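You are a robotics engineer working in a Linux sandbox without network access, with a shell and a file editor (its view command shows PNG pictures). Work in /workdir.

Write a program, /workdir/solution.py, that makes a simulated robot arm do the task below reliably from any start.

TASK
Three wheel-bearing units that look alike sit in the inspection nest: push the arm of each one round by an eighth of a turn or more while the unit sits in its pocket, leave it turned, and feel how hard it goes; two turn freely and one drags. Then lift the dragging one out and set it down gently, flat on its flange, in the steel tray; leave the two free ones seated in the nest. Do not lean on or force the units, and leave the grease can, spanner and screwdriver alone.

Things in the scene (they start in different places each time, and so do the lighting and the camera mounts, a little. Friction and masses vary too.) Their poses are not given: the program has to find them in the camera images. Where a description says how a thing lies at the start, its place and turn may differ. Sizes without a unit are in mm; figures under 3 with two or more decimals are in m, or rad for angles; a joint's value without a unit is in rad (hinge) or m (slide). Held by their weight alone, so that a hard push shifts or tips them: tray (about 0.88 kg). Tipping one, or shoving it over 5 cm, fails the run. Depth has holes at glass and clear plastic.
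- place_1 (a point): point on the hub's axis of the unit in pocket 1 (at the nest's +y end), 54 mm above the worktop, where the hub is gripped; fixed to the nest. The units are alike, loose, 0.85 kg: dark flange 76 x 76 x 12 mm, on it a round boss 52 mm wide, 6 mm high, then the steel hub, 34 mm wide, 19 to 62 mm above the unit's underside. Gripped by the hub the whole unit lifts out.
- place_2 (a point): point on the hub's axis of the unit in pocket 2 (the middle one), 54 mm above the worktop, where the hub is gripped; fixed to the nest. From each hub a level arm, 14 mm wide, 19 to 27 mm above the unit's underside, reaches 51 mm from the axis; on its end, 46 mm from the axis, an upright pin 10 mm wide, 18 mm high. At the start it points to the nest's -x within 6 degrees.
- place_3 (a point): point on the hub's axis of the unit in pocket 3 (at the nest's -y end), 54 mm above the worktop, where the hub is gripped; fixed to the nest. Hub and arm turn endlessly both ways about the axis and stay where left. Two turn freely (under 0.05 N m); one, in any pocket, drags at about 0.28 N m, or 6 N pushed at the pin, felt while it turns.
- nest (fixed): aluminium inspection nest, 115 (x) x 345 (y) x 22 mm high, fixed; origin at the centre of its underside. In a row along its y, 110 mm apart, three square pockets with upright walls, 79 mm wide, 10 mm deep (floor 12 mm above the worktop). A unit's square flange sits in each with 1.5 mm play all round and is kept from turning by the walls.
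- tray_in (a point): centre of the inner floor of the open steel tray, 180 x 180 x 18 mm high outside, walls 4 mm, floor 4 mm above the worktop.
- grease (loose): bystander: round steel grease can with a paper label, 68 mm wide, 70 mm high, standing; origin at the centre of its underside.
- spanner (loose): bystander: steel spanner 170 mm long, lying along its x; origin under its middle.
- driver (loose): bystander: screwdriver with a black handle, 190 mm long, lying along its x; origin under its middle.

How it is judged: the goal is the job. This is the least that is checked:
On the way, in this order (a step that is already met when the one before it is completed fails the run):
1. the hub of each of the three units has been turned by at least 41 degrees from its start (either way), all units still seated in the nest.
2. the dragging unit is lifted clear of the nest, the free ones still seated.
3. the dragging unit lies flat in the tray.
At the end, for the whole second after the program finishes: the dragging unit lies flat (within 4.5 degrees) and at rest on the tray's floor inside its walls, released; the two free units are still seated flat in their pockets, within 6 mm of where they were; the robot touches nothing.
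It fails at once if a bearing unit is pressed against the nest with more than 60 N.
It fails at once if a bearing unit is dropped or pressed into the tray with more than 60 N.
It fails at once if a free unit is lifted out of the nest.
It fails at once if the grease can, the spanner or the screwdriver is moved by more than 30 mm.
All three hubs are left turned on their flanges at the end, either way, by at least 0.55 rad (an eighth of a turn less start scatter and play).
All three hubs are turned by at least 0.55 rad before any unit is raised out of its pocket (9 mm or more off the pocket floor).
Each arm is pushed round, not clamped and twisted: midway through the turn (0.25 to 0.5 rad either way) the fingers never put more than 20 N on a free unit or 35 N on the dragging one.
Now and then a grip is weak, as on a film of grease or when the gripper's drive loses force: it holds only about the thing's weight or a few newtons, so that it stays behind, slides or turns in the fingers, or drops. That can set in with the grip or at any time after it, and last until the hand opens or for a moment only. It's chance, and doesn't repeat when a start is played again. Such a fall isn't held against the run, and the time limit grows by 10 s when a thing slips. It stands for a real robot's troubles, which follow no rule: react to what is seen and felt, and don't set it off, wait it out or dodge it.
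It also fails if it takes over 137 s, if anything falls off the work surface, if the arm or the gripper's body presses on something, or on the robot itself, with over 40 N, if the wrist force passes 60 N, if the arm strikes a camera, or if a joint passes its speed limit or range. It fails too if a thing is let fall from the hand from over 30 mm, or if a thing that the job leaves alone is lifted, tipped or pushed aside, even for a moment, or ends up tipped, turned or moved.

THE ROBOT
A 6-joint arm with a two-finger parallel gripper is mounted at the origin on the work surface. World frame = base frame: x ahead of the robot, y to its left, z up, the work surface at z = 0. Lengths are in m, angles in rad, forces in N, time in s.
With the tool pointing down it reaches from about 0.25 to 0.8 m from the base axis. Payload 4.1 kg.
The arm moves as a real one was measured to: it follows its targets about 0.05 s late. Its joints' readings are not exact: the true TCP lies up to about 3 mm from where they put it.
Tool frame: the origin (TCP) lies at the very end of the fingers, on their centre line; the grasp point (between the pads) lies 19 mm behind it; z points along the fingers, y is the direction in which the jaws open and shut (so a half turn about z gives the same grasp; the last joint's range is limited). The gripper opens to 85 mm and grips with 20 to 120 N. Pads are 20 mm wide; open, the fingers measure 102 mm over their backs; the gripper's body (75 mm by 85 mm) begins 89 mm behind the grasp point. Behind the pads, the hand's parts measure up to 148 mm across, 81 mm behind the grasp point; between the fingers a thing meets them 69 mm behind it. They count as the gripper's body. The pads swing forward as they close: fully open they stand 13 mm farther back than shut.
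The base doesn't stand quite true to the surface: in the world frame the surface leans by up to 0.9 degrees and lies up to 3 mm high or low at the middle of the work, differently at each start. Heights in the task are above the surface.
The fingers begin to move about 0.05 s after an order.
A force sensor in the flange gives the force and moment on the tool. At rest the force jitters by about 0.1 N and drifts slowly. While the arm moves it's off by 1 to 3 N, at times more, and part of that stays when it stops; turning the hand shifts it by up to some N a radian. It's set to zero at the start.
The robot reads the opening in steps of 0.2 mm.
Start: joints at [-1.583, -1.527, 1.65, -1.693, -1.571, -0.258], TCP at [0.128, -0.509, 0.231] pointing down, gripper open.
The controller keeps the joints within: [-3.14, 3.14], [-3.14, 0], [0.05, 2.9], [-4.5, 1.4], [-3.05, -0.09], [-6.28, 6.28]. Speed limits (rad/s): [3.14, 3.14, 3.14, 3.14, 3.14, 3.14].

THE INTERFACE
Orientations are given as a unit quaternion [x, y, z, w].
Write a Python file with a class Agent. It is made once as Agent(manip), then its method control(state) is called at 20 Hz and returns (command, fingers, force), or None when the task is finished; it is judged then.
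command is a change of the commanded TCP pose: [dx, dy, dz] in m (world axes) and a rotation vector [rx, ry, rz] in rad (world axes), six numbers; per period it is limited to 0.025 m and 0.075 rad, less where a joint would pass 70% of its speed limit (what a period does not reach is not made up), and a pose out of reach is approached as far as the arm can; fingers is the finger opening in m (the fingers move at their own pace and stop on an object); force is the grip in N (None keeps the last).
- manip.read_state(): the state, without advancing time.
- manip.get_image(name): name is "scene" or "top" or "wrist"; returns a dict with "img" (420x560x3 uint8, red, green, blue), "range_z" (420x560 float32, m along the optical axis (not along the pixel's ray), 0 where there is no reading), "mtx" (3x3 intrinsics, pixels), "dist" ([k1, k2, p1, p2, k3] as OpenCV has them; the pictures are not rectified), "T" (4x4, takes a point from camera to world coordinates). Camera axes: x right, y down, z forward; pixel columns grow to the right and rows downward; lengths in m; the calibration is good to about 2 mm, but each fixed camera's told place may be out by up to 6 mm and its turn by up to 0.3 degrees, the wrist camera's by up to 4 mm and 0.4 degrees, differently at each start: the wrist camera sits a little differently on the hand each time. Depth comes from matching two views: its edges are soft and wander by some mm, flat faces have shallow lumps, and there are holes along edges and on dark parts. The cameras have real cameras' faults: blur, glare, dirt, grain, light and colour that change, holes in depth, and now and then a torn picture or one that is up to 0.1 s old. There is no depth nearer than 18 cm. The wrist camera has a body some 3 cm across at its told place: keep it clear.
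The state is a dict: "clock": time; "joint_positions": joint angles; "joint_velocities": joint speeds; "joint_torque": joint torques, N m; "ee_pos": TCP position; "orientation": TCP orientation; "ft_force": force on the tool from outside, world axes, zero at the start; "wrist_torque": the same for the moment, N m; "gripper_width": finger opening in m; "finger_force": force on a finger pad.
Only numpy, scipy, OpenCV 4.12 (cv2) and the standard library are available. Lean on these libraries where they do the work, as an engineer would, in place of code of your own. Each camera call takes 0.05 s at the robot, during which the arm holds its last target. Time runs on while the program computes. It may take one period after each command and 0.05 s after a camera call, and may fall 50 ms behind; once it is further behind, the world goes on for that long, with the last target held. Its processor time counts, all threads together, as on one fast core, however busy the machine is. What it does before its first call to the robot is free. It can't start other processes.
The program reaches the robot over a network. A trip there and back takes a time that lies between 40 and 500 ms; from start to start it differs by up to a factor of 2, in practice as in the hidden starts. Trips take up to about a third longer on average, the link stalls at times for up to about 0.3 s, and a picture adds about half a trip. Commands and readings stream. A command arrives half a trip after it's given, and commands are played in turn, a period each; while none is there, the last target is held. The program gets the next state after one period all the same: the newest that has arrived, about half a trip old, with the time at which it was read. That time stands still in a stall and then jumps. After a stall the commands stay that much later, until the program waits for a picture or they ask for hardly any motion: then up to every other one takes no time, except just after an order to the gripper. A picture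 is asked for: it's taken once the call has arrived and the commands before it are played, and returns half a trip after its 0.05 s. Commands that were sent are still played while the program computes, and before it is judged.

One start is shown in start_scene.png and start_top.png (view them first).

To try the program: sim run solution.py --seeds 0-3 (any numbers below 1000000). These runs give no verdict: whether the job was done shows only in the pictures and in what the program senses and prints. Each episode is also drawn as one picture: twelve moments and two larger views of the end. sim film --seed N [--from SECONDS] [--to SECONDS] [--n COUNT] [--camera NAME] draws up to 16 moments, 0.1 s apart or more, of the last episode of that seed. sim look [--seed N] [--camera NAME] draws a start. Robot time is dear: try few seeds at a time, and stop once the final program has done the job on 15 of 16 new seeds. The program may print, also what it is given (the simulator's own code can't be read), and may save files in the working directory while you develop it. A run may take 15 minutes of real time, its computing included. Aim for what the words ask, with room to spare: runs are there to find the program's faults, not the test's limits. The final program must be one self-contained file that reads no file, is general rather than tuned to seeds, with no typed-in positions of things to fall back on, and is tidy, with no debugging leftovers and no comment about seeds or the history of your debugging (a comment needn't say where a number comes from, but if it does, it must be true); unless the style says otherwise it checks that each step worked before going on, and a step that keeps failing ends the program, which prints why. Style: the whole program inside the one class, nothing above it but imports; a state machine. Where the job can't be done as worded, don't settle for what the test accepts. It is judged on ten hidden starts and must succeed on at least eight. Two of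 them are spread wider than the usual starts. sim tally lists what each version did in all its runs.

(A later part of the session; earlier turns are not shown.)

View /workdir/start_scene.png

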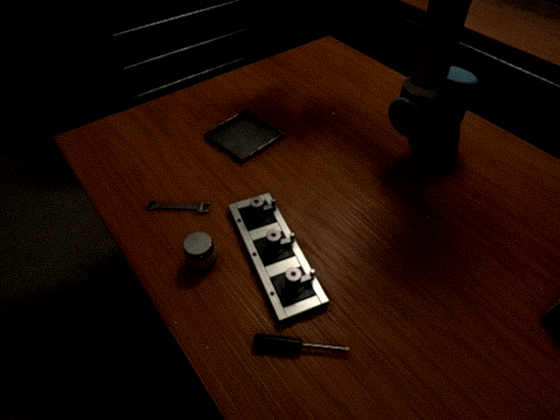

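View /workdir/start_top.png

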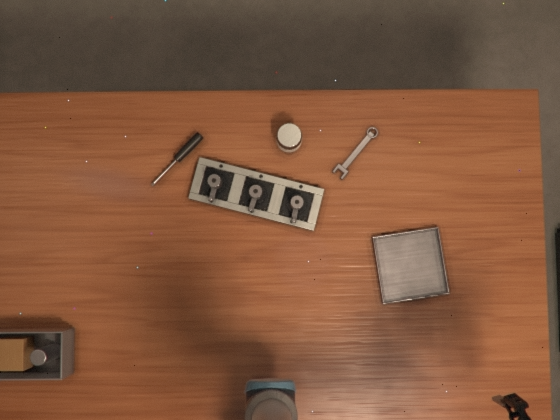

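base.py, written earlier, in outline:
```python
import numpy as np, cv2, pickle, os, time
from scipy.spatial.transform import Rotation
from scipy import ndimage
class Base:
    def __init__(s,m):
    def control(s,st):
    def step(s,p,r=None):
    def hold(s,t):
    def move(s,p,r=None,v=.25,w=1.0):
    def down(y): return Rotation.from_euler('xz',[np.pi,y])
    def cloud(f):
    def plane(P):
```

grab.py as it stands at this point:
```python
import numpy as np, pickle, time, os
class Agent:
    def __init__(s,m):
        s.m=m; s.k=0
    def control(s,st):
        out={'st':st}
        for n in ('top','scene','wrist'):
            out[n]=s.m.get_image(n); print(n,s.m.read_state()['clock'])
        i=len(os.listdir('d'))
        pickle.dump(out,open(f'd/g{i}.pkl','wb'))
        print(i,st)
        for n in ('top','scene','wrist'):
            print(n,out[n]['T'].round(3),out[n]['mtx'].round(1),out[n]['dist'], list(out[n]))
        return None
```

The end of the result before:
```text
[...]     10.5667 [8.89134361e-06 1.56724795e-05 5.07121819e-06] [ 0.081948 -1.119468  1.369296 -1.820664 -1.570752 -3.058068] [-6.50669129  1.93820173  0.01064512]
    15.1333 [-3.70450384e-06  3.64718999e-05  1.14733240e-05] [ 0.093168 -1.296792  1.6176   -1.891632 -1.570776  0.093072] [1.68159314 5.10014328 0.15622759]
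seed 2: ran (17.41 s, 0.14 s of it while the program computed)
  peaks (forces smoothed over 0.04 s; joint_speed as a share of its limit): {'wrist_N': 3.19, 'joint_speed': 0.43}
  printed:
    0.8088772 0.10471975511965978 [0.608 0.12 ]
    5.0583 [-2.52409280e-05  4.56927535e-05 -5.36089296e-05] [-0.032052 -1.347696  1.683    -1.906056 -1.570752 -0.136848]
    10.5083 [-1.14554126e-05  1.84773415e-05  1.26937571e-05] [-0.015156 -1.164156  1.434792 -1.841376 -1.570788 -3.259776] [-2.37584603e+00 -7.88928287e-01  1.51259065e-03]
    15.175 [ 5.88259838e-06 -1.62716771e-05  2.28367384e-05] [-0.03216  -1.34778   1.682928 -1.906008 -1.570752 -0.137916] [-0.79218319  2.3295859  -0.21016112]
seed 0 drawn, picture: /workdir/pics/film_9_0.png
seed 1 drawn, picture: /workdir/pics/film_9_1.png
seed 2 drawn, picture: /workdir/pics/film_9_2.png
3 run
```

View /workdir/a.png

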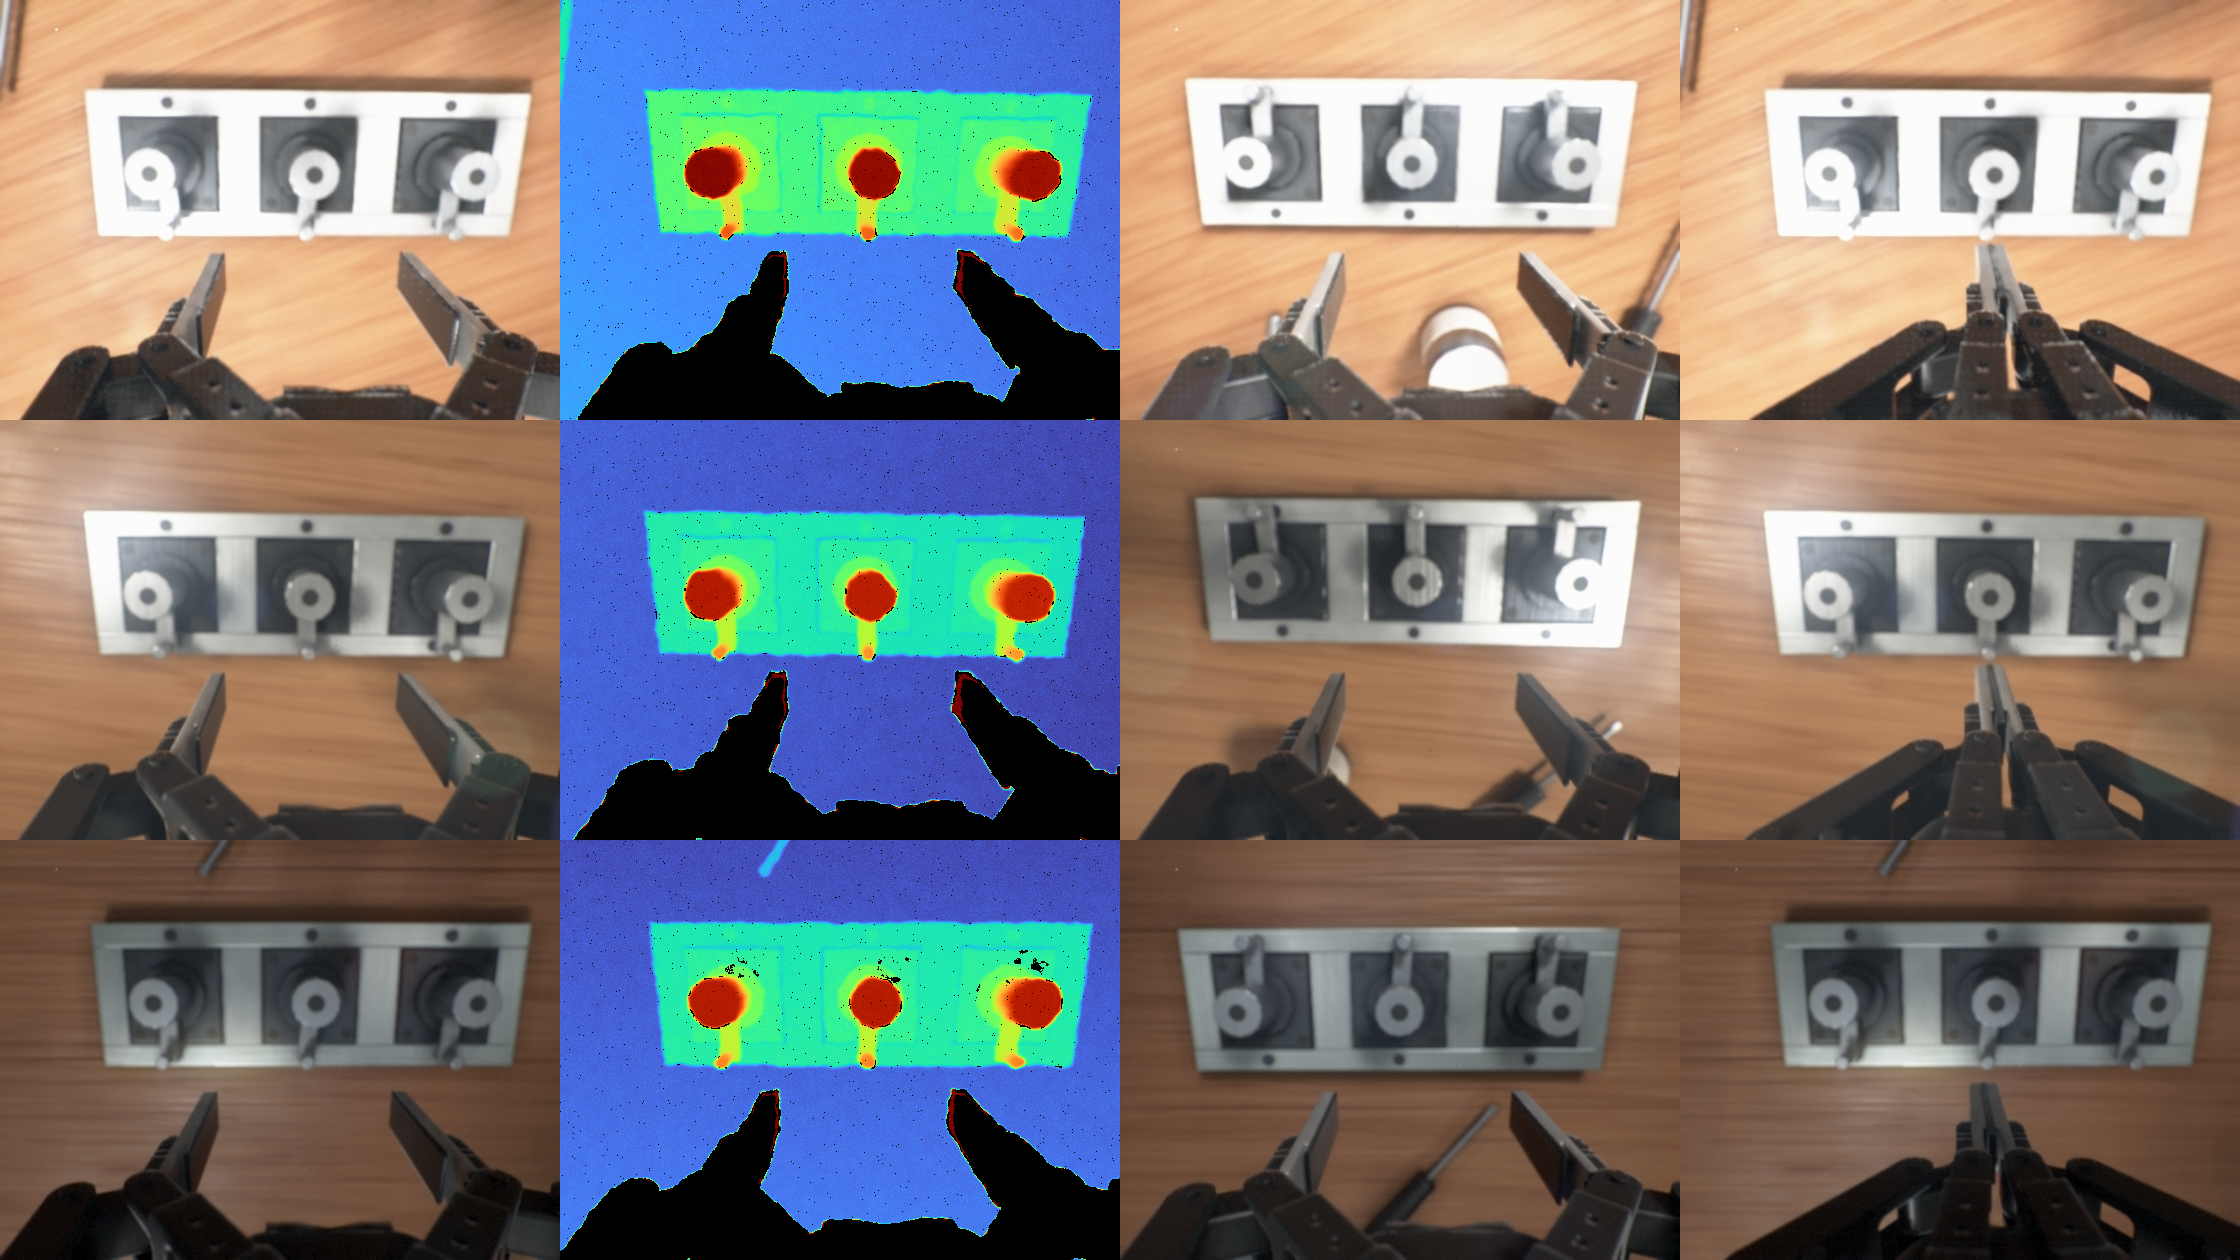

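```bash
cd /workdir; cat > t.py <<'E'
from base import *
import glob
np.set_printoptions(precision=1,suppress=True,linewidth=150)
def plot(series,name,W=1500,Hh=220):
    rows=[]
    for t,Y,lab in series:
        im=np.full((Hh,W,3),255,np.uint8); Y=np.array(Y).reshape(len(t),-1); t=np.array(t)
        lo,hi=Y.min(),Y.max()+1e-9
        X=((t-t[0])/(t[-1]-t[0])*(W-1))
        for s in range(int(t[0])+1,int(t[-1])+1):
            x=int((s-t[0])/(t[-1]-t[0])*(W-1)); cv2.line(im,(x,0),(x,Hh),(230,230,230))
            if s%2==0: cv2.putText(im,str(s),(x,Hh-3),0,.35,(0,0,0))
        y0=int((hi-0)/(hi-lo)*(Hh-1)); cv2.line(im,(0,y0),(W,y0),(180,180,180))
        for y,c in zip(Y.T,[(0,0,255),(0,160,0),(255,0,0),(0,0,0)]):
            cv2.polylines(im,[np.c_[X,(hi-y)/(hi-lo)*(Hh-1)].astype(np.int32)],False,c)
        cv2.putText(im,f'{lab} [{lo:.3f},{hi:.3f}]',(5,14),0,.5,(0,0,0)); im[-1]=0; rows.append(im)
    cv2.imwrite(name,np.vstack(rows))
if __name__=='__main__':
  S=[]
  for n in sorted(glob.glob('d/w*')):
    g=pickle.load(open(n,'rb')); a,c=g['nest']; ey=np.array([-np.sin(a),np.cos(a)])
    for v in 'A','A2','B','C':
        P=Base.cloud(g[v]); pl=Base.plane(P[np.linalg.norm(P[:,:2]-c,axis=1)<.25]); h=P[:,2]-P[:,:2]@pl[:2]-pl[2]
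        o=[]
        for k in (1,0,-1):
            q=c+k*.11*ey
            for _ in range(3):
                m=(np.linalg.norm(P[:,:2]-q,axis=1)<.028)&(h>.069)&(h<.085); q=P[m,:2].mean(0)
            r=np.linalg.norm(P[:,:2]-q,axis=1)
            mp=(r>.036)&(r<.056)&(h>.048)&(h<.062); d=P[mp,:2].mean(0)-q
            o.append(np.r_[q*1e3,np.median(h[m])*1e3,np.linalg.norm(d)*1e3,np.degrees(np.arctan2(-d[1],-d[0])-a)])
        print(v,*o,'span %.1f'%np.linalg.norm(o[0][:2]-o[2][:2]),np.degrees(pl[:2]),'z %.1f'%((pl[:2]@c+pl[2])*1e3))
    L=g['log']; t=[l['clock'] for l in L]
    S+=[(t,[l['ft_force'] for l in L],'F'),(t,[l['wrist_torque'] for l in L],'M')]
  plot(S,'a.png')
E
python3 t.py
```

View /workdir/a.png

```text
A [600.5 148.6  74.   46.1   2.7] [560.6  48.   74.   46.4  -2.8] [520.7 -53.   73.9  46.1   0.8] span 216.9 [-0.2  0.9] z 3.6
A2 [600.5 148.7  73.9  46.1   2.4] [560.5  47.9  74.   45.9  -2.9] [520.5 -53.1  73.9  45.8   0.4] span 217.1 [-0.2  0.9] z 3.6
B [603.  145.4  74.   45.4   2.3] [563.1  44.6  73.9  45.1  -3. ] [523.5 -55.9  73.9  45.5   1.3] span 216.4 [-0.2  0.1] z 4.1
C [600.6 148.6  74.   46.2   2.7] [560.6  47.9  74.   45.9  -3.3] [520.8 -52.9  73.9  45.7   0.3] span 216.8 [-0.2  0.9] z 3.6
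A [590.5 223.5  74.2  46.2  -3.1] [600.7 115.   74.2  45.9   0.7] [610.8   6.8  74.   46.    5.1] span 217.7 [-0.1  0.4] z -1.5
A2 [590.4 223.7  74.2  46.1  -2.8] [600.7 115.5  74.1  45.9   1.5] [610.7   6.9  74.1  45.9   5.5] span 217.7 [-0.1  0.5] z -1.5
B [595.8 223.2  74.3  45.9  -3. ] [605.9 114.7  74.2  45.6   1.5] [615.7   6.3  74.   45.2   5.6] span 217.8 [0.  0.7] z -1.0
C [590.7 223.5  74.2  46.6  -3.4] [600.7 115.1  74.1  46.4   1.3] [610.6   6.5  74.1  45.7   4.9] span 217.9 [-0.1  0.5] z -1.5
A [613.8 288.7  73.9  45.9  -4.4] [613.5 180.4  73.8  45.3  -4.4] [613.4  71.9  73.8  45.6  -0.4] span 216.8 [-1.  0.] z -0.4
A2 [613.8 288.6  73.9  46.1  -4.8] [613.6 180.3  73.8  46.   -4.3] [613.6  71.7  73.7  45.5  -0.6] span 216.9 [-1.   0.1] z -0.4
B [616.2 279.7  73.8  45.2  -3.6] [616.1 171.   73.8  45.2  -3.8] [615.7  62.9  73.8  45.   -1. ] span 216.8 [-0.7 -0.2] z 0.1
C [613.8 288.6  73.9  45.8  -4.3] [613.8 180.6  73.8  45.9  -4.1] [613.5  71.6  73.8  46.   -1.6] span 217.0 [-1.  0.] z -0.4
```

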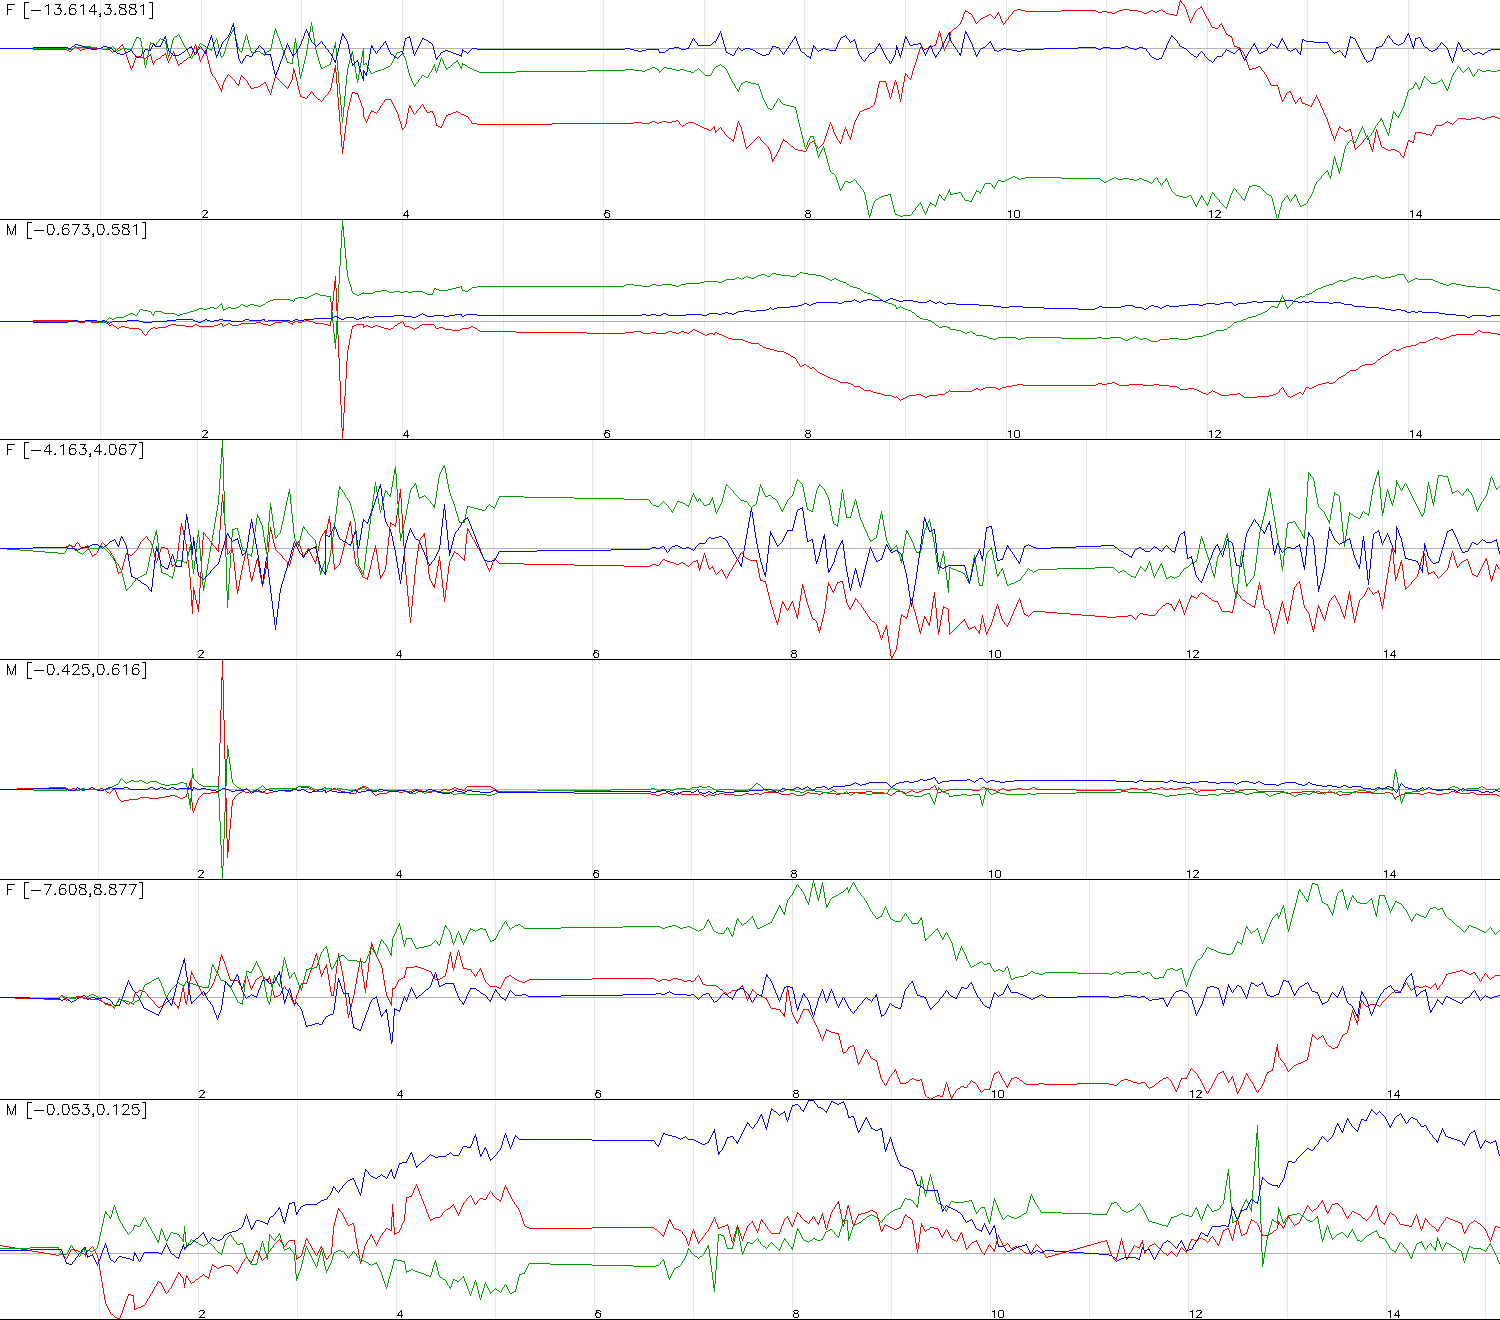

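```bash
cd /workdir; cat > solution.py <<'E'
from collections import deque

import cv2
import numpy as np
from scipy import ndimage
from scipy.spatial import cKDTree
from scipy.spatial.transform import Rotation


class Agent:
    """Turns three bearing units, finds the one that drags and puts it in the tray.

    A state machine: each state is a generator that yields one command per
    period and returns the name of the next state. The commanded pose is kept as
    [x, y, z, tilt about x, tilt about y, yaw]; with no tilt the tool points down.
    """

    DT = 0.05
    UP = np.array([0.0, 0.0, 1.0])

    # Parts (m). A unit's heights are above its underside.
    NEST_HALF = np.array([0.0575, 0.1725])
    NEST_HEIGHT = 0.022
    POCKET_FLOOR = 0.012
    PITCH = 0.110
    TRAY_HALF = 0.090
    TRAY_WALL = 0.004
    TRAY_HEIGHT = 0.018
    FLANGE_TOP = 0.012
    HUB_TOP = 0.062
    HUB_RADIUS = 0.017
    PIN_ORBIT = 0.046
    UNIT_RADIUS = 0.054
    WEIGHT = 8.3

    # Viewing
    CELL = 0.004
    VIEW_HEIGHT = 0.14      # TCP above the worktop
    VIEW_AHEAD = 0.04       # target ahead of the TCP, on the camera's side

    # Pushing
    SWEEP = np.radians(65)
    MIN_TURN = np.radians(50)
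    PUSH_TIP = 0.032        # fingertips above the unit's underside
    PUSH_REACH = 0.0125     # TCP to the pin's axis while they touch
    PUSH_GAP = 0.010
    PUSH_SPEED = 0.022
    DRAG_TORQUE = 0.15

    # Handling
    GRIP_TIP = 0.026        # TCP above the unit's underside
    OPEN = 0.066
    LIGHT_GRIP = 20.0
    FIRM_GRIP = 60.0
    CARRY_LOW = 0.055       # unit's underside above the worktop
    CARRY_HIGH = 0.110

    class Fault(Exception):
        """A step cannot be completed."""

    def __init__(self, manip):
        self.manip = manip
        self.state = None
        self.recent = deque(maxlen=40)
        self.pose = None
        self.opening = 0.085
        self.grip = self.LIGHT_GRIP
        self.camera_shift = np.zeros(3)
        self.tries = {}
        self.machine = self.run()

    def control(self, state):
        self.state = state
        if not self.recent or state["clock"] > self.recent[-1]["clock"]:
            self.recent.append(state)
        command = next(self.machine, None)
        return None if command is None else (command, self.opening, self.grip)

    def run(self):
        tool_x = Rotation.from_quat(self.state["orientation"]).apply([1, 0, 0])
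        self.pose = np.r_[self.state["ee_pos"], 0, 0, self.bearing(tool_x)]
        states = {
            "survey": self.survey,
            "measure_tray": self.measure_tray,
            "measure_nest": self.measure_nest,
            "push_arms": self.push_arms,
            "judge_units": self.judge_units,
            "locate_unit": self.locate_unit,
            "grasp": self.grasp,
            "lift": self.lift,
            "carry": self.carry,
            "set_down": self.set_down,
            "release": self.release,
        }
        name = "survey"
        try:
            while name != "done":
                print(f"{self.state['clock']:6.1f} s  {name}")
                name = yield from states[name]()
            print("Done: the dragging unit lies flat in the tray.")
        except self.Fault as fault:
            print(f"Stopped in {name}: {fault}.")

    def count_try(self, reason, limit):
        """Notes a failed step, and ends the program if it keeps failing."""
        self.tries[reason] = self.tries.get(reason, 0) + 1
        if self.tries[reason] >= limit:
            raise self.Fault(f"{reason} ({limit} times)")
        print(f"          {reason}: trying again")

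    # ------------------------------------------------------------------ states

    def survey(self):
        """Finds the nest, the tray and the other things from above."""
        yield from self.hold(self.DT)
        frame = self.manip.get_image("top")
        points, colours = self.cloud(frame)
        self.worktop = self.fit_worktop(points)
        if self.worktop is None:
            self.count_try("the top camera shows no worktop", 4)
            return "survey"
        heights = self.heights(points, self.worktop)
        near = np.linalg.norm(points[:, :2], axis=1) < 0.95
        near &= heights > -0.02
        xy, heights, colours = points[near, :2], heights[near], colours[near]

        nest_score, self.nest, self.nest_yaw = self.match(
            xy, [(np.minimum(heights, 0.1), self.nest_shape)], 0.2, range(-90, 90, 3))
        off_nest = ~self.inside(xy, self.nest, self.nest_yaw, self.NEST_HALF + 0.012)
        redness = (colours[:, 0] - colours[:, 2]) / (colours.sum(axis=1) + 10)
        greyness = np.maximum(np.median(redness) - redness, 0)
        tray_score, self.tray, self.tray_yaw = self.match(
            xy, [(np.minimum(heights, 0.05) * off_nest, self.tray_relief),
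                 (greyness * off_nest, self.tray_outline)], 0.128, range(-45, 45, 5))
        print(f"          nest {self.nest.round(3)} ({nest_score:.2f}), "
              f"tray {self.tray.round(3)} ({tray_score:.2f})")
        if nest_score < 0.5 or tray_score < 0.35:
            self.count_try("the top camera shows no nest or no tray", 4)
            return "survey"

        other = off_nest & ~self.inside(xy, self.tray, self.tray_yaw, self.TRAY_HALF + 0.012)
        self.low_things = xy[other & (heights > 0.015)]
        self.tall_things = xy[other & (heights > 0.04)]
        return "measure_tray"

    def measure_tray(self):
        """Confirms the tray from close by and takes the height of its floor."""
        yaw = (self.pose[5] + self.nest_yaw - np.pi) / 2
        points = yield from self.view(self.tray, yaw)
        if self.update_tray(points):
            return "measure_nest"
        self.count_try("the wrist camera does not show the tray", 3)
        return "measure_tray"

    def measure_nest(self):
        """Measures the units from opposite sides, which cancels the camera mount's error."""
        views = []
        for yaw in (self.nest_yaw - np.pi, self.nest_yaw):
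            points = yield from self.view(self.nest, yaw)
            row = self.PITCH * self.heading(self.nest_yaw + np.pi / 2)[:2]
            units = [self.find_unit(points, self.nest + k * row, 0.04) for k in (1, 0, -1)]
            if not all(units):
                self.count_try("the wrist camera does not show three units", 3)
                return "measure_nest"
            views.append(units)
        tops = np.array([[unit["top"] for unit in units] for units in views])
        error = (tops[1] - tops[0]).mean(axis=0) / 2 * [1, 1, 0]
        self.camera_shift -= self.orientation(self.pose).inv().apply(error)

        tops = tops.mean(axis=0)
        row = (tops[0] - tops[2]) / np.linalg.norm(tops[0] - tops[2])
        self.seats = tops.mean(axis=0) + self.PITCH * np.outer([1, 0, -1], row)
        self.seats[:, 2] -= self.HUB_TOP
        self.nest = self.seats[1, :2]
        self.nest_yaw += self.wrap(self.bearing(row) - np.pi / 2 - self.nest_yaw)
        self.worktop[2] += self.heights(self.seats[1], self.worktop) - self.POCKET_FLOOR

        self.start_arms = np.array([
            self.bearing(self.heading(a["arm"]) + self.heading(b["arm"])) for a, b in zip(*views)])
        self.arms = self.start_arms.copy()
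        self.torques = np.zeros(3)
        self.to_push = [0, 1, 2]
        return "push_arms"

    def push_arms(self):
        """Pushes the arm of the next unit round with the back of the shut fingers.

        The hand does not turn meanwhile, so the force sensor keeps its offset.
        """
        index = self.to_push[0]
        seat, start = self.seats[index], self.arms[index]
        middle = start + self.SWEEP / 2
        ahead = self.heading(middle + np.pi / 2)
        yaw = self.nearest_yaw(middle)
        level = seat + self.PUSH_TIP * self.UP - self.PUSH_REACH * ahead

        def behind_pin(angle):
            return level + self.PIN_ORBIT * self.heading(angle)

        self.opening, self.grip = 0.0, self.LIGHT_GRIP
        entry = behind_pin(start) - self.PUSH_GAP * ahead
        clear_z = seat[2] + self.HUB_TOP + 0.018
        yield from self.move([*entry[:2], clear_z], yaw)
        yield from self.settle()
        blocked = yield from self.glide([entry], 0.035, self.force_guard(10))
        if blocked:
            yield from self.rise(clear_z)
            self.count_try("the fingers met something beside a pin", 3)
            return "judge_units"
        yield from self.settle()
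        before = self.force()

        arc = [behind_pin(a) for a in start + np.linspace(0, self.SWEEP, 27)]
        samples = {}
        overloaded = self.force_guard(16)

        def feel():
            angle = self.bearing(self.state["ee_pos"] - level)
            if abs(self.wrap(angle - middle)) < 0.33 * self.SWEEP:
                samples[self.state["clock"]] = (self.heading(angle), self.state["ft_force"])
            return overloaded()

        blocked = yield from self.glide(arc, self.PUSH_SPEED, feel)
        yield from self.glide([self.pose[:3] - 0.006 * ahead], self.PUSH_SPEED, feel)
        yield from self.move(self.pose[:3] - 0.003 * ahead)
        yield from self.settle()
        zero = (before + self.force()) / 2
        yield from self.rise(clear_z)
        if blocked or len(samples) < 8:
            self.count_try("an arm could not be pushed round and felt", 3)
            return "judge_units"

        self.torques[index] = self.PIN_ORBIT * np.median(
            [np.cross(radial, zero - force)[2] for radial, force in samples.values()])
        print(f"          unit {index + 1}: {self.torques[index]:.3f} N m")
        self.to_push.pop(0)
        return "push_arms" if self.to_push else "judge_units"

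    def judge_units(self):
        """Checks that all arms have turned and that exactly one of them dragged."""
        self.opening = self.OPEN
        points = yield from self.view(self.nest, self.nest_yaw)
        units = [self.find_unit(points, seat[:2], 0.02) for seat in self.seats]
        if not all(units):
            self.count_try("the wrist camera does not show three seated units", 3)
            return "judge_units"
        self.arms = np.array([unit["arm"] for unit in units])
        turns = np.abs(self.wrap(self.arms - self.start_arms))
        print(f"          arms turned by {np.degrees(turns).round()} degrees")
        if self.to_push:
            return "push_arms"
        if turns.min() < self.MIN_TURN:
            self.count_try("an arm has not turned far enough", 3)
            self.to_push = list(np.flatnonzero(turns < self.MIN_TURN))
            return "push_arms"
        _, second, first = np.argsort(self.torques)
        if self.torques[first] < self.DRAG_TORQUE or self.torques[second] > 0.6 * self.torques[first]:
            self.count_try("no single unit stands out as dragging", 2)
            self.to_push = [0, 1, 2]
            return "push_arms"
        print(f"          unit {first + 1} drags")
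        self.free_seats = np.delete(self.seats, first, axis=0)
        self.last_seen = self.seats[first, :2]
        self.view_yaw = self.nearest_yaw(self.arms[first])
        return "locate_unit"

    def locate_unit(self):
        """Finds the dragging unit where it was left; the job is done if that is in the tray."""
        points = yield from self.view(self.last_seen, self.view_yaw)
        self.unit = self.find_unit(points, self.last_seen, 0.2, self.free_seats)
        if not self.unit:
            self.count_try("the dragging unit is not seen standing on its flange", 4)
            self.last_seen = self.last_seen - 0.04 * self.heading(self.view_yaw)[:2]
            self.view_yaw += np.pi / 2 * np.sign(self.nest_yaw - self.view_yaw + 1e-3)
            return "locate_unit"
        base = self.unit["top"] - self.HUB_TOP * self.unit["axis"]
        offset = np.linalg.norm(base[:2] - self.last_seen)
        self.last_seen = self.unit["top"][:2]
        if offset > 0.04:
            self.count_try("the unit is off the middle of the view", 6)
            return "locate_unit"
        tilt = self.tilt(self.unit["axis"])
        if np.linalg.norm(base[:2] - self.tray) < 0.15:
            self.update_tray(points)
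            print(f"          {1e3 * np.linalg.norm(base[:2] - self.tray):.0f} mm from the tray's "
                  f"centre, {1e3 * (base[2] - self.tray_floor):.1f} mm above its floor, "
                  f"tilted {np.degrees(tilt):.1f} degrees")
            if (self.inside(base[:2], self.tray, self.tray_yaw, self.TRAY_HALF - 0.04)
                    and abs(base[2] - self.tray_floor) < 0.004 and tilt < np.radians(3)):
                return "done"
        return "grasp"

    def grasp(self):
        """Closes lightly on the hub, centres the hand on it, then grips firmly."""
        axis = self.unit["axis"] if self.tilt(self.unit["axis"]) > np.radians(3) else self.UP
        top = self.unit["top"]
        self.opening, self.grip = self.OPEN, self.LIGHT_GRIP
        yield from self.move(top + 0.015 * axis, self.nearest_yaw(self.unit["arm"]),
                             self.tilt_vector(axis))
        yield from self.settle()
        target = top - (self.HUB_TOP - self.GRIP_TIP) * axis
        if (yield from self.glide([target], 0.03, self.force_guard(10))):
            self.count_try("the fingers met something beside the hub", 3)
            return "release"
        yield from self.settle()
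        self.empty_force = self.force()

        self.opening = 0.0
        yield from self.await_fingers()
        if not self.hub_in_hand():
            self.count_try("the fingers did not close on the hub", 3)
            return "release"
        jaws = self.orientation(self.pose).apply([0, 1, 0])
        for _ in range(4):
            side = (self.force() - self.empty_force) @ jaws
            if abs(side) < 4:
                break
            yield from self.move(self.pose[:3] + np.clip(side * 1e-4, -0.0015, 0.0015) * jaws)
            yield from self.hold(0.6)
        self.grip = self.FIRM_GRIP
        yield from self.hold(0.4)
        return "lift"

    def lift(self):
        """Lifts the unit straight up and checks its weight and its seat in the fingers."""
        self.route, height = self.plan_route(self.pose[:2].copy())
        self.carry_z = max(self.worktop_z(self.pose[:2]) + height + self.GRIP_TIP, self.pose[2] + 0.02)
        if (yield from self.glide([self.pose[:3] + 0.016 * self.UP], 0.015, self.force_guard(30))):
            self.count_try("the unit jams when lifted", 3)
            yield from self.lower_to_contact(0.0, 0.02)
            return "release"
        yield from self.settle()
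        if self.load() > self.WEIGHT / 2:
            yield from self.move([*self.pose[:2], self.carry_z], tilt=(0, 0), speed=0.08)
            yield from self.settle()
        if not self.hub_in_hand() or self.load() < self.WEIGHT / 2:
            self.count_try("the unit slipped from the fingers", 5)
            return "release"
        return "carry"

    def carry(self):
        """Takes the unit to the tray, watching its weight all the way."""
        def lost():
            return not self.hub_in_hand() or self.load() < 0.4 * self.WEIGHT

        while self.route:
            if (yield from self.move([*self.route[0], self.carry_z], speed=0.15, stop=lost)):
                self.last_seen = np.array(self.recent[-5]["ee_pos"][:2])
                yield from self.settle()
                if lost():
                    self.count_try("the unit slipped from the fingers", 5)
                    return "release"
            else:
                self.route.pop(0)
        return "set_down"

    def set_down(self):
        """Sees how the unit hangs, levels it and lowers it until the tray takes its weight."""
        yield from self.hold(0.25)
        flange = self.find_held_flange(self.wrist_points())
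        yield from self.settle()
        if not self.hub_in_hand() or self.load() < 0.4 * self.WEIGHT:
            self.count_try("the unit slipped from the fingers", 5)
            return "release"
        gap = self.pose[2] - self.GRIP_TIP - self.tray_floor
        sure_gap = gap - 0.035
        if flange:
            gap = flange["centre"][2] - self.FLANGE_TOP - self.tray_floor
            tilt = self.tilt(flange["axis"])
            print(f"          {1e3 * gap:.1f} mm above the floor, tilted {np.degrees(tilt):.1f} degrees")
            sure_gap = gap - 0.004 - self.UNIT_RADIUS * np.sin(tilt)
            if tilt > np.radians(4):
                yield from self.move(self.pose[:3], tilt=self.pose[3:5] - self.tilt_vector(flange["axis"]))
        if not (yield from self.lower_to_contact(sure_gap, gap + 0.012)):
            raise self.Fault("the tray's floor was not felt, so the unit is still held")
        return "release"

    def release(self):
        """Opens the hand and withdraws along the fingers."""
        if self.hub_in_hand():
            self.last_seen = self.pose[:2].copy()
        self.opening = self.OPEN
        yield from self.await_fingers()
        self.grip = self.LIGHT_GRIP
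        back = self.orientation(self.pose).apply([0, 0, -1])
        yield from self.move(self.pose[:3] + 0.055 * back, speed=0.12)
        self.view_yaw = self.pose[5]
        return "locate_unit"

    # ------------------------------------------------------------------ motion

    def step(self, pose):
        """The command that takes the commanded pose to the given one."""
        turn = self.orientation(pose) * self.orientation(self.pose).inv()
        command = np.r_[pose[:3] - self.pose[:3], turn.as_rotvec()]
        self.pose = pose
        return command

    def hold(self, seconds):
        for _ in range(round(seconds / self.DT)):
            yield np.zeros(6)

    def move(self, position, yaw=None, tilt=None, speed=0.3, stop=None):
        """A smooth straight move; returns True if stop() cut it short."""
        start = self.pose
        change = np.r_[position, start[3:5] if tilt is None else tilt,
                       start[5] if yaw is None else yaw] - start
        length, angle = np.linalg.norm(change[:3]), np.linalg.norm(change[3:])
        seconds = max(1.5 * length / speed, np.sqrt(6 * length / 0.8),
                      1.5 * angle / 1.4, np.sqrt(6 * angle / 4), 0.15)
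        for u in np.linspace(0, 1, int(np.ceil(seconds / self.DT)) + 1)[1:]:
            if stop and stop():
                return True
            yield self.step(start + u * u * (3 - 2 * u) * change)
        return False

    def glide(self, path, speed, stop):
        """Follows a path at a slow, even speed; returns True if stop() cut it short."""
        path = np.vstack([self.pose[:3], path])
        along = np.r_[0, np.cumsum(np.linalg.norm(np.diff(path, axis=0), axis=1))]
        for s in np.linspace(0, along[-1], int(np.ceil(along[-1] / speed / self.DT)) + 1)[1:]:
            if stop():
                return True
            yield self.step(np.r_[[np.interp(s, along, c) for c in path.T], self.pose[3:]])
        return False

    def rise(self, z):
        yield from self.move([*self.pose[:2], z])

    def settle(self):
        """Waits until the readings, which come late, show the arm at rest on its target."""
        for _ in range(30):
            yield np.zeros(6)
            last = list(self.recent)[-5:]
            if all(np.linalg.norm(s["ee_pos"] - self.pose[:3]) < 4e-4 for s in last):
                return

    def await_fingers(self):
        """Waits until the fingers have moved and come to rest."""
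        before = self.state["gripper_width"]
        for period in range(60):
            yield np.zeros(6)
            widths = [s["gripper_width"] for s in list(self.recent)[-5:]]
            if np.ptp(widths) < 5e-4 and (abs(widths[-1] - before) > 0.003 or period > 24):
                return

    def lower_to_contact(self, sure_gap, limit):
        """Descends, slowly beyond sure_gap, until the unit's weight is taken off the hand."""
        def resting():
            return self.load(3) < 0.4 * self.WEIGHT

        start = self.pose[:3].copy()
        for depth, speed in ((sure_gap, 0.02), (limit, 0.003)):
            target = start - max(depth, 0) * self.UP
            while self.pose[2] > target[2] + 1e-4:
                yield from self.glide([target], speed, resting)
                yield from self.settle()
                if resting():
                    return True
        return False

    def plan_route(self, start):
        """Waypoints to the tray over bare worktop if possible, and the height to carry at."""
        route = []
        if self.inside(start, self.nest, self.nest_yaw, self.NEST_HALF):
            out = self.heading(self.nest_yaw)[:2]
            route.append(start - 0.115 * np.sign(out @ self.nest) * out)
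        origin = route[-1] if route else start

        rim = 0.051 * np.array([self.heading(a)[:2] for a in np.linspace(0, 2 * np.pi, 24)])
        free_units = np.vstack([seat[:2] + rim for seat in self.free_seats])
        grid = np.mgrid[-1:1:9j, -1:1:25j].reshape(2, -1).T * self.NEST_HALF
        nest = self.nest + grid @ Rotation.from_euler("z", self.nest_yaw).as_matrix()[:2, :2].T

        vias = (origin + self.tray) / 2 + np.mgrid[-0.24:0.24:17j, -0.24:0.24:17j].reshape(2, -1).T
        legs = np.concatenate([np.linspace(origin, vias, 20), np.linspace(vias, self.tray, 20)])
        steps = np.linalg.norm(np.diff(legs, axis=0), axis=2)
        room = cKDTree(np.vstack([self.low_things, nest, free_units])).query(
            legs[1:], distance_upper_bound=0.1)[0]
        reach = np.linalg.norm(legs[1:], axis=2)
        crowding = np.maximum(0.085 - room, 0) + np.maximum(np.abs(reach - 0.54) - 0.23, 0)
        best = np.argmin((steps * (1 + 150 * crowding)).sum(axis=0))
        if np.linalg.norm(vias[best] - (origin + self.tray) / 2) > 0.01:
            route.append(vias[best])
        route.append(self.tray)

        room = cKDTree(free_units).query(legs[:, best])[0].min()
        if len(self.tall_things):
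            track = np.vstack([np.linspace(start, origin, 10), legs[:, best]])
            room = min(room, cKDTree(self.tall_things).query(track)[0].min())
        return route, self.CARRY_LOW if room > self.UNIT_RADIUS + 0.012 else self.CARRY_HIGH

    # ------------------------------------------------------------------- touch

    def force(self, count=5):
        return np.median([s["ft_force"] for s in list(self.recent)[-count:]], axis=0)

    def force_guard(self, limit):
        """A test for whether the force has changed by more than limit from now."""
        zero = self.force()
        return lambda: np.linalg.norm(self.force(3) - zero) > limit

    def load(self, count=5):
        """The weight that hangs on the hand."""
        return self.empty_force[2] - self.force(count)[2]

    def hub_in_hand(self):
        return abs(self.state["gripper_width"] - 2 * self.HUB_RADIUS) < 0.007

    # ------------------------------------------------------------------ vision

    def view(self, target, yaw):
        """Brings the wrist camera over a place and returns the points that it sees."""
        xy = target - self.VIEW_AHEAD * self.heading(yaw)[:2]
        yield from self.move([*xy, self.worktop_z(target) + self.VIEW_HEIGHT], yaw, (0, 0))
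        yield from self.hold(0.25)
        return self.wrist_points()

    def wrist_points(self):
        """World points from the wrist camera, without the hand and its blurred outline."""
        frame = self.manip.get_image("wrist")
        blobs, _ = ndimage.label(frame["range_z"] < 0.195)
        hand = np.isin(blobs, blobs[-1][blobs[-1] > 0])
        points, _ = self.cloud(frame, ~ndimage.binary_dilation(hand, iterations=4))
        return points + self.orientation(self.pose).apply(self.camera_shift)

    @staticmethod
    def cloud(frame, keep=True):
        """World points and colours of the pixels that have depth."""
        rows, cols = np.nonzero((frame["range_z"] > 0) & keep)
        if not len(rows):
            return np.empty((0, 3)), np.empty((0, 3))
        pixels = np.c_[cols, rows].astype(np.float32)[:, None]
        rays = cv2.undistortPoints(pixels, frame["mtx"], np.asarray(frame["dist"]))[:, 0]
        points = np.c_[rays, np.ones(len(rays))] * frame["range_z"][rows, cols, None]
        return points @ frame["T"][:3, :3].T + frame["T"][:3, 3], frame["img"][rows, cols].astype(float)

    @staticmethod
    def fit_plane(points, plane, tolerances):
        """Refines z = a x + b y + c on the points ever closer to it; None if too few are."""
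        design = np.c_[points[:, :2], np.ones(len(points))]
        for tolerance in tolerances:
            close = np.abs(points[:, 2] - design @ plane) < tolerance
            if close.sum() < 40:
                return None
            plane = np.linalg.lstsq(design[close], points[close, 2], rcond=None)[0]
        return plane

    def fit_worktop(self, points):
        return self.fit_plane(points[::7], np.zeros(3), (0.03, 0.012, 0.008, 0.005, 0.003, 0.003))

    @staticmethod
    def heights(points, plane):
        return points[..., 2] - points[..., :2] @ plane[:2] - plane[2]

    def worktop_z(self, xy):
        return xy @ self.worktop[:2] + self.worktop[2]

    def match(self, xy, layers, half_size, degrees):
        """Score, place and yaw of the best match of shapes to values scattered over xy."""
        half = round(half_size / self.CELL)
        origin = xy.min(axis=0) - half * self.CELL
        cells = np.round((xy - origin) / self.CELL).astype(int)
        size = tuple(cells.max(axis=0) + half + 1)
        index = np.ravel_multi_index(cells.T, size)

        def spread(values):
            sums = np.bincount(index, values, np.prod(size)).reshape(size)
            return cv2.GaussianBlur(sums.astype(np.float32), (0, 0), 0.8)

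        density = spread(None)
        maps = [spread(values) / (density + 1e-3) for values, _ in layers]
        seen = ndimage.maximum_filter(density, 9)[half:-half, half:-half] > 0.1
        u, v = np.mgrid[-half:half + 1, -half:half + 1] * self.CELL
        best = (-1.0, None, None)
        for yaw in np.radians(degrees):
            x, y = u * np.cos(yaw) + v * np.sin(yaw), v * np.cos(yaw) - u * np.sin(yaw)
            score = seen * np.mean([
                cv2.matchTemplate(image, shape(x, y).astype(np.float32), cv2.TM_CCOEFF_NORMED)
                for image, (_, shape) in zip(maps, layers)], axis=0)
            cell = np.unravel_index(score.argmax(), score.shape)
            if score[cell] > best[0]:
                best = (score[cell], origin + (np.array(cell) + half) * self.CELL, yaw)
        return best

    def nest_shape(self, x, y):
        plate = (np.abs(x) < self.NEST_HALF[0]) & (np.abs(y) < self.NEST_HALF[1])
        hubs = np.hypot(x, y - self.PITCH * np.clip(np.round(y / self.PITCH), -1, 1)) < self.HUB_RADIUS
        return np.where(hubs, self.POCKET_FLOOR + self.HUB_TOP, self.NEST_HEIGHT * plate)

    def tray_outline(self, x, y):
        return np.maximum(np.abs(x), np.abs(y)) < self.TRAY_HALF

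    def tray_relief(self, x, y):
        off_wall = np.maximum(np.abs(x), np.abs(y)) - (self.TRAY_HALF - self.TRAY_WALL / 2)
        return np.maximum(self.TRAY_WALL * (off_wall < 0),
                          self.TRAY_HEIGHT * np.exp(-(off_wall / self.TRAY_WALL) ** 2))

    def update_tray(self, points):
        """Refines the tray's place and floor height; False if it is not seen."""
        points = points[np.linalg.norm(points[:, :2] - self.tray, axis=1) < 0.2]
        around = ~self.inside(points[:, :2], self.tray, self.tray_yaw, self.TRAY_HALF + 0.015)
        worktop = self.fit_worktop(points[around])
        if worktop is None:
            return False
        heights = self.heights(points, worktop)
        heights[heights > self.TRAY_HEIGHT + 0.002] = 0
        score, centre, yaw = self.match(
            points[:, :2], [(heights, self.tray_relief)], 0.112, range(-45, 45, 3))
        print(f"          tray {centre.round(3)} ({score:.2f})")
        if score < 0.4:
            return False
        self.tray, self.tray_yaw = centre, yaw
        self.tray_floor = centre @ worktop[:2] + worktop[2] + self.TRAY_WALL
        return True

    def find_unit(self, points, near, radius, ignore=()):
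        """The unit nearest a place: centre of its hub's top, its axis and its arm's bearing."""
        worktop = self.fit_worktop(points)
        if worktop is None:
            return None
        points = points[np.linalg.norm(points[:, :2] - near, axis=1) < radius + 0.07]
        heights = self.heights(points, worktop)
        high = points[(heights > 0.052) & (heights < 0.1)]
        if len(high) < 200:
            return None
        cells = np.round((high[:, :2] - high[:, :2].min(axis=0)) / 0.002).astype(int)
        occupied = np.zeros(cells.max(axis=0) + 1, bool)
        occupied[tuple(cells.T)] = True
        blobs, count = ndimage.label(ndimage.binary_opening(occupied, iterations=2))
        units = []
        for label in range(1, count + 1):
            blob = high[blobs[tuple(cells.T)] == label]
            unit = self.fit_unit(points, blob) if len(blob) > 200 else None
            if unit and all(np.linalg.norm(unit["top"][:2] - seat[:2]) > 0.03 for seat in ignore):
                units.append((np.linalg.norm(unit["top"][:2] - near), unit))
        distance, unit = min(units, key=lambda entry: entry[0], default=(np.inf, None))
        return unit if distance < radius else None

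    def fit_unit(self, points, blob):
        """Fits a unit under a raised blob; None if hub, flange or pin do not fit."""
        top = np.median(blob[blob[:, 2] > np.percentile(blob[:, 2], 30)], axis=0)
        points = points[np.linalg.norm(points - top, axis=1) < 0.085]
        patch = points[np.linalg.norm(points - top, axis=1) < 0.011]
        plane = self.fit_plane(patch, np.r_[0, 0, top[2]], (0.011, 0.002, 0.001))
        if plane is None:
            return None
        axis = self.normal(plane)
        for tolerance in (0.005, 0.004, 0.003):
            along, radial = self.cylindrical(points, top, axis)
            disc = points[(np.abs(along) < 0.0025) & (radial < 0.026)]
            if len(disc) < 200:
                return None
            top = disc.mean(axis=0)
            along, radial = self.cylindrical(points, top, axis)
            ring = points[(np.abs(along + self.HUB_TOP - self.FLANGE_TOP) < tolerance)
                          & (radial > 0.029) & (radial < 0.036)]
            plane = self.fit_plane(ring, plane, (1.0, 0.002, 0.001))
            if plane is None:
                return None
            axis = self.normal(plane)
        along, radial = self.cylindrical(points, top, axis)
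        if not 0.012 < np.percentile(radial[np.abs(along) < 0.0025], 80) < 0.02:
            return None
        arm = points[(along > -0.038) & (along < -0.013) & (radial > 0.028) & (radial < 0.053)] - top
        if len(arm) < 40:
            return None
        arm -= np.outer(arm @ axis, axis)
        arm /= np.linalg.norm(arm, axis=1, keepdims=True)
        arm = arm[arm @ np.median(arm, axis=0) > 0.9]
        if len(arm) < 30:
            return None
        return {"top": top, "axis": axis, "arm": self.bearing(arm.mean(axis=0))}

    def find_held_flange(self, points):
        """Centre and normal of the top face of the held unit's flange, or None."""
        along, radial = self.cylindrical(points, self.pose[:3], self.UP)
        ring = points[(radial > 0.029) & (radial < 0.05) & (along < -0.004)
                      & (points[:, 2] > self.tray_floor + self.TRAY_HEIGHT + 0.002)]
        if len(ring) < 200:
            return None
        plane = self.fit_plane(ring, np.r_[0, 0, np.median(ring[:, 2])], (0.005, 0.003, 0.002, 0.001))
        if plane is None:
            return None
        return {"centre": self.pose[:3] - self.heights(self.pose[:3], plane) * self.UP,
                "axis": self.normal(plane)}

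    # ---------------------------------------------------------------- geometry

    @staticmethod
    def orientation(pose):
        return Rotation.from_rotvec([pose[3], pose[4], 0]) * Rotation.from_euler("xz", [np.pi, pose[5]])

    @staticmethod
    def heading(angle):
        return np.array([np.cos(angle), np.sin(angle), 0.0])

    @staticmethod
    def bearing(vector):
        return np.arctan2(vector[1], vector[0])

    @staticmethod
    def wrap(angle):
        return (angle + np.pi) % (2 * np.pi) - np.pi

    def nearest_yaw(self, angle):
        """Of the hand's yaws along a line, the one nearest the present yaw, kept off the joint limit."""
        centre = np.clip(self.pose[5], -np.pi / 2, np.pi / 2)
        return centre + self.wrap(2 * (angle - centre)) / 2

    @staticmethod
    def normal(plane):
        vector = np.r_[-plane[:2], 1.0]
        return vector / np.linalg.norm(vector)

    @staticmethod
    def tilt(axis):
        return np.arccos(np.clip(axis[2], -1, 1))

    def tilt_vector(self, axis):
        """The x and y of the rotation vector that takes the vertical to an axis."""
        return np.cross(self.UP, axis)[:2] / np.sinc(self.tilt(axis) / np.pi)

    @staticmethod
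    def cylindrical(points, origin, axis):
        offsets = points - origin
        return offsets @ axis, np.linalg.norm(np.cross(offsets, axis), axis=1)

    def inside(self, xy, centre, yaw, half):
        axes = np.array([self.heading(yaw)[:2], self.heading(yaw + np.pi / 2)[:2]])
        return (np.abs((xy - centre) @ axes.T) < half).all(axis=-1)
E
cat > dev.py <<'E'
import pickle, os, time
_ns={}
exec(open('/workdir/solution.py').read(),_ns)
class Spy:
    def __init__(s,m,a): s.m=m; s.a=a
    def read_state(s): return s.m.read_state()
    def get_image(s,n):
        f=s.m.get_image(n); s.a.pics.append((n,s.a.state['clock'],s.a.pose.copy(),s.a.camera_shift.copy(),f)); return f
class Agent(_ns['Agent']):
    def __init__(s,m):
        s.pics=[]; s.log=[]; super().__init__(Spy(m,s))
    def control(s,st):
        r=super().control(st); s.log.append(dict(st,cmd=s.pose.copy(),grip=s.grip))
        if r is None:
            n='/workdir/d/r%.3f_%.3f.pkl'%tuple(s.nest); print(n)
            pickle.dump(dict(log=s.log,pics=s.pics),open(n,'wb'))
        return r
E
cat > off.py <<'E'
import pickle,glob,time,numpy as np
from solution import Agent
class M:
    def get_image(s,n): return s.f
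for i in range(6):
    m=M(); g=pickle.load(open(f'd/g{i}.pkl','rb')); m.f=g['top']; a=Agent(m); t=time.time()
    list(a.survey()); print(time.time()-t,len(a.low_things),len(a.tall_things))
    seats=np.array([[*(a.nest+k*.11*a.heading(a.nest_yaw+np.pi/2)[:2]),0] for k in(1,0,-1)])
    for k in range(3):
        a.free_seats=np.delete(seats,k,0); t=time.time(); r,h=a.plan_route(seats[k,:2]); print('   ',np.round(r,2).tolist(),h,round(time.time()-t,2))
for n in sorted(glob.glob('d/w*')):
    g=pickle.load(open(n,'rb')); y,c=g['nest']
    for v in 'AB':
        m.f=g[v]; a.pose=np.zeros(6); t=time.time(); P=a.wrist_points()
        for k in(1,0,-1):
            u=a.find_unit(P,c+k*.11*a.heading(y+np.pi/2)[:2],.04); print(v,u and ((u['top']*1e3).round(1),np.degrees(u['axis'][:2]).round(1),np.degrees(a.wrap(u['arm']-y-np.pi)).round(1)))
        print(time.time()-t)
E
python3 off.py
```

```text
          nest [0.574 0.119] (0.89), tray [ 0.538 -0.293] (0.79)
0.3033759593963623 6810 5233
    [[0.44, 0.2], [0.4, 0.14], [0.54, -0.29]] 0.055 0.01
    [[0.46, 0.1], [0.41, 0.05], [0.54, -0.29]] 0.055 0.01
    [[0.48, -0.01], [0.45, -0.03], [0.54, -0.29]] 0.055 0.01
          nest [0.569 0.049] (0.76), tray [ 0.433 -0.323] (0.79)
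0.2751452922821045 5530 4000
    [[0.5, 0.19], [0.35, -0.04], [0.43, -0.32]] 0.055 0.01
    [[0.46, 0.09], [0.33, 0.03], [0.43, -0.32]] 0.055 0.01
    [[0.42, -0.01], [0.34, -0.05], [0.43, -0.32]] 0.055 0.01
          nest [0.608 0.12 ] (0.81), tray [ 0.508 -0.264] (0.79)
0.2670466899871826 5664 4196
    [[0.48, 0.22], [0.44, 0.19], [0.51, -0.26]] 0.055 0.01
    [[0.49, 0.11], [0.44, 0.07], [0.51, -0.26]] 0.055 0.01
    [[0.51, -0.0], [0.48, -0.01], [0.51, -0.26]] 0.055 0.01
          nest [0.609 0.188] (0.85), tray [ 0.629 -0.316] (0.76)
0.27030205726623535 5920 4488
    [[0.49, 0.3], [0.38, 0.14], [0.63, -0.32]] 0.055 0.01
    [[0.49, 0.19], [0.41, 0.09], [0.63, -0.32]] 0.055 0.01
    [[0.49, 0.08], [0.44, 0.03], [0.63, -0.32]] 0.055 0.01
          nest [0.495 0.161] (0.93), tray [ 0.463 -0.287] (0.75)
0.27397656440734863 5673 4210
    [[0.36, 0.25], [0.26, 0.13], [0.46, -0.29]] 0.055 0.01
    [[0.38, 0.14], [0.36, -0.19], [0.46, -0.29]] 0.055 0.01
    [[0.4, 0.03], [0.37, -0.01], [0.46, -0.29]] 0.055 0.01
          nest [0.601 0.133] (0.82), tray [ 0.461 -0.371] (0.78)
0.26761555671691895 6257 4638
    [[0.48, 0.23], [0.44, 0.17], [0.46, -0.37]] 0.055 0.01
    [[0.49, 0.12], [0.44, 0.08], [0.46, -0.37]] 0.055 0.01
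    [[0.5, 0.01], [0.48, -0.0], [0.46, -0.37]] 0.055 0.0
A (array([600.6, 148.8,  78.9]), array([ 0.4, -1.2]), np.float64(4.1))
A (array([560.6,  47.9,  77.5]), array([ 0.3, -0.8]), np.float64(-2.8))
A (array([520.5, -53.2,  76.1]), array([ 0.1, -0.6]), np.float64(-0.2))
0.10874485969543457
B (array([603.1, 145.5,  78.1]), array([ 0.3, -0.1]), np.float64(2.9))
B (array([563.1,  44.6,  78. ]), array([ 0.2, -0.1]), np.float64(-3.7))
B (array([523.4, -56. ,  78. ]), array([0.2, 0. ]), np.float64(0.6))
0.11148810386657715
A (array([590.4, 223.6,  73.6]), array([ 0.2, -0.6]), np.float64(-2.3))
A (array([600.7, 115. ,  72.7]), array([ 0.3, -0.4]), np.float64(1.2))
A (array([610.7,   6.6,  71.7]), array([ 0.1, -0.3]), np.float64(4.7))
0.11509919166564941
B (array([595.7, 223.5,  74.5]), array([ 0.2, -0.7]), np.float64(-1.8))
B (array([605.9, 114.7,  73.2]), array([ 0. , -0.8]), np.float64(2.1))
B (array([615.7,   6.1,  71.7]), array([ 0. , -0.6]), np.float64(5.2))
0.11931824684143066
A (array([613.7, 288.7,  73.5]), array([ 1.2, -0.3]), np.float64(-3.5))
A (array([613.5, 180.4,  73.4]), array([ 1. , -0.1]), np.float64(-4.3))
A (array([613.3,  71.7,  73.3]), array([1., 0.]), np.float64(-1.1))
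0.11608743667602539
B (array([616.3, 279.9,  73.4]), array([0.6, 0.1]), np.float64(-3.1))
B (array([616.1, 171. ,  73.9]), array([0.9, 0.3]), np.float64(-4.5))
B (array([615.8,  62.7,  74.4]), array([0.9, 0.4]), np.float64(-1.5))
0.10326004028320312
```

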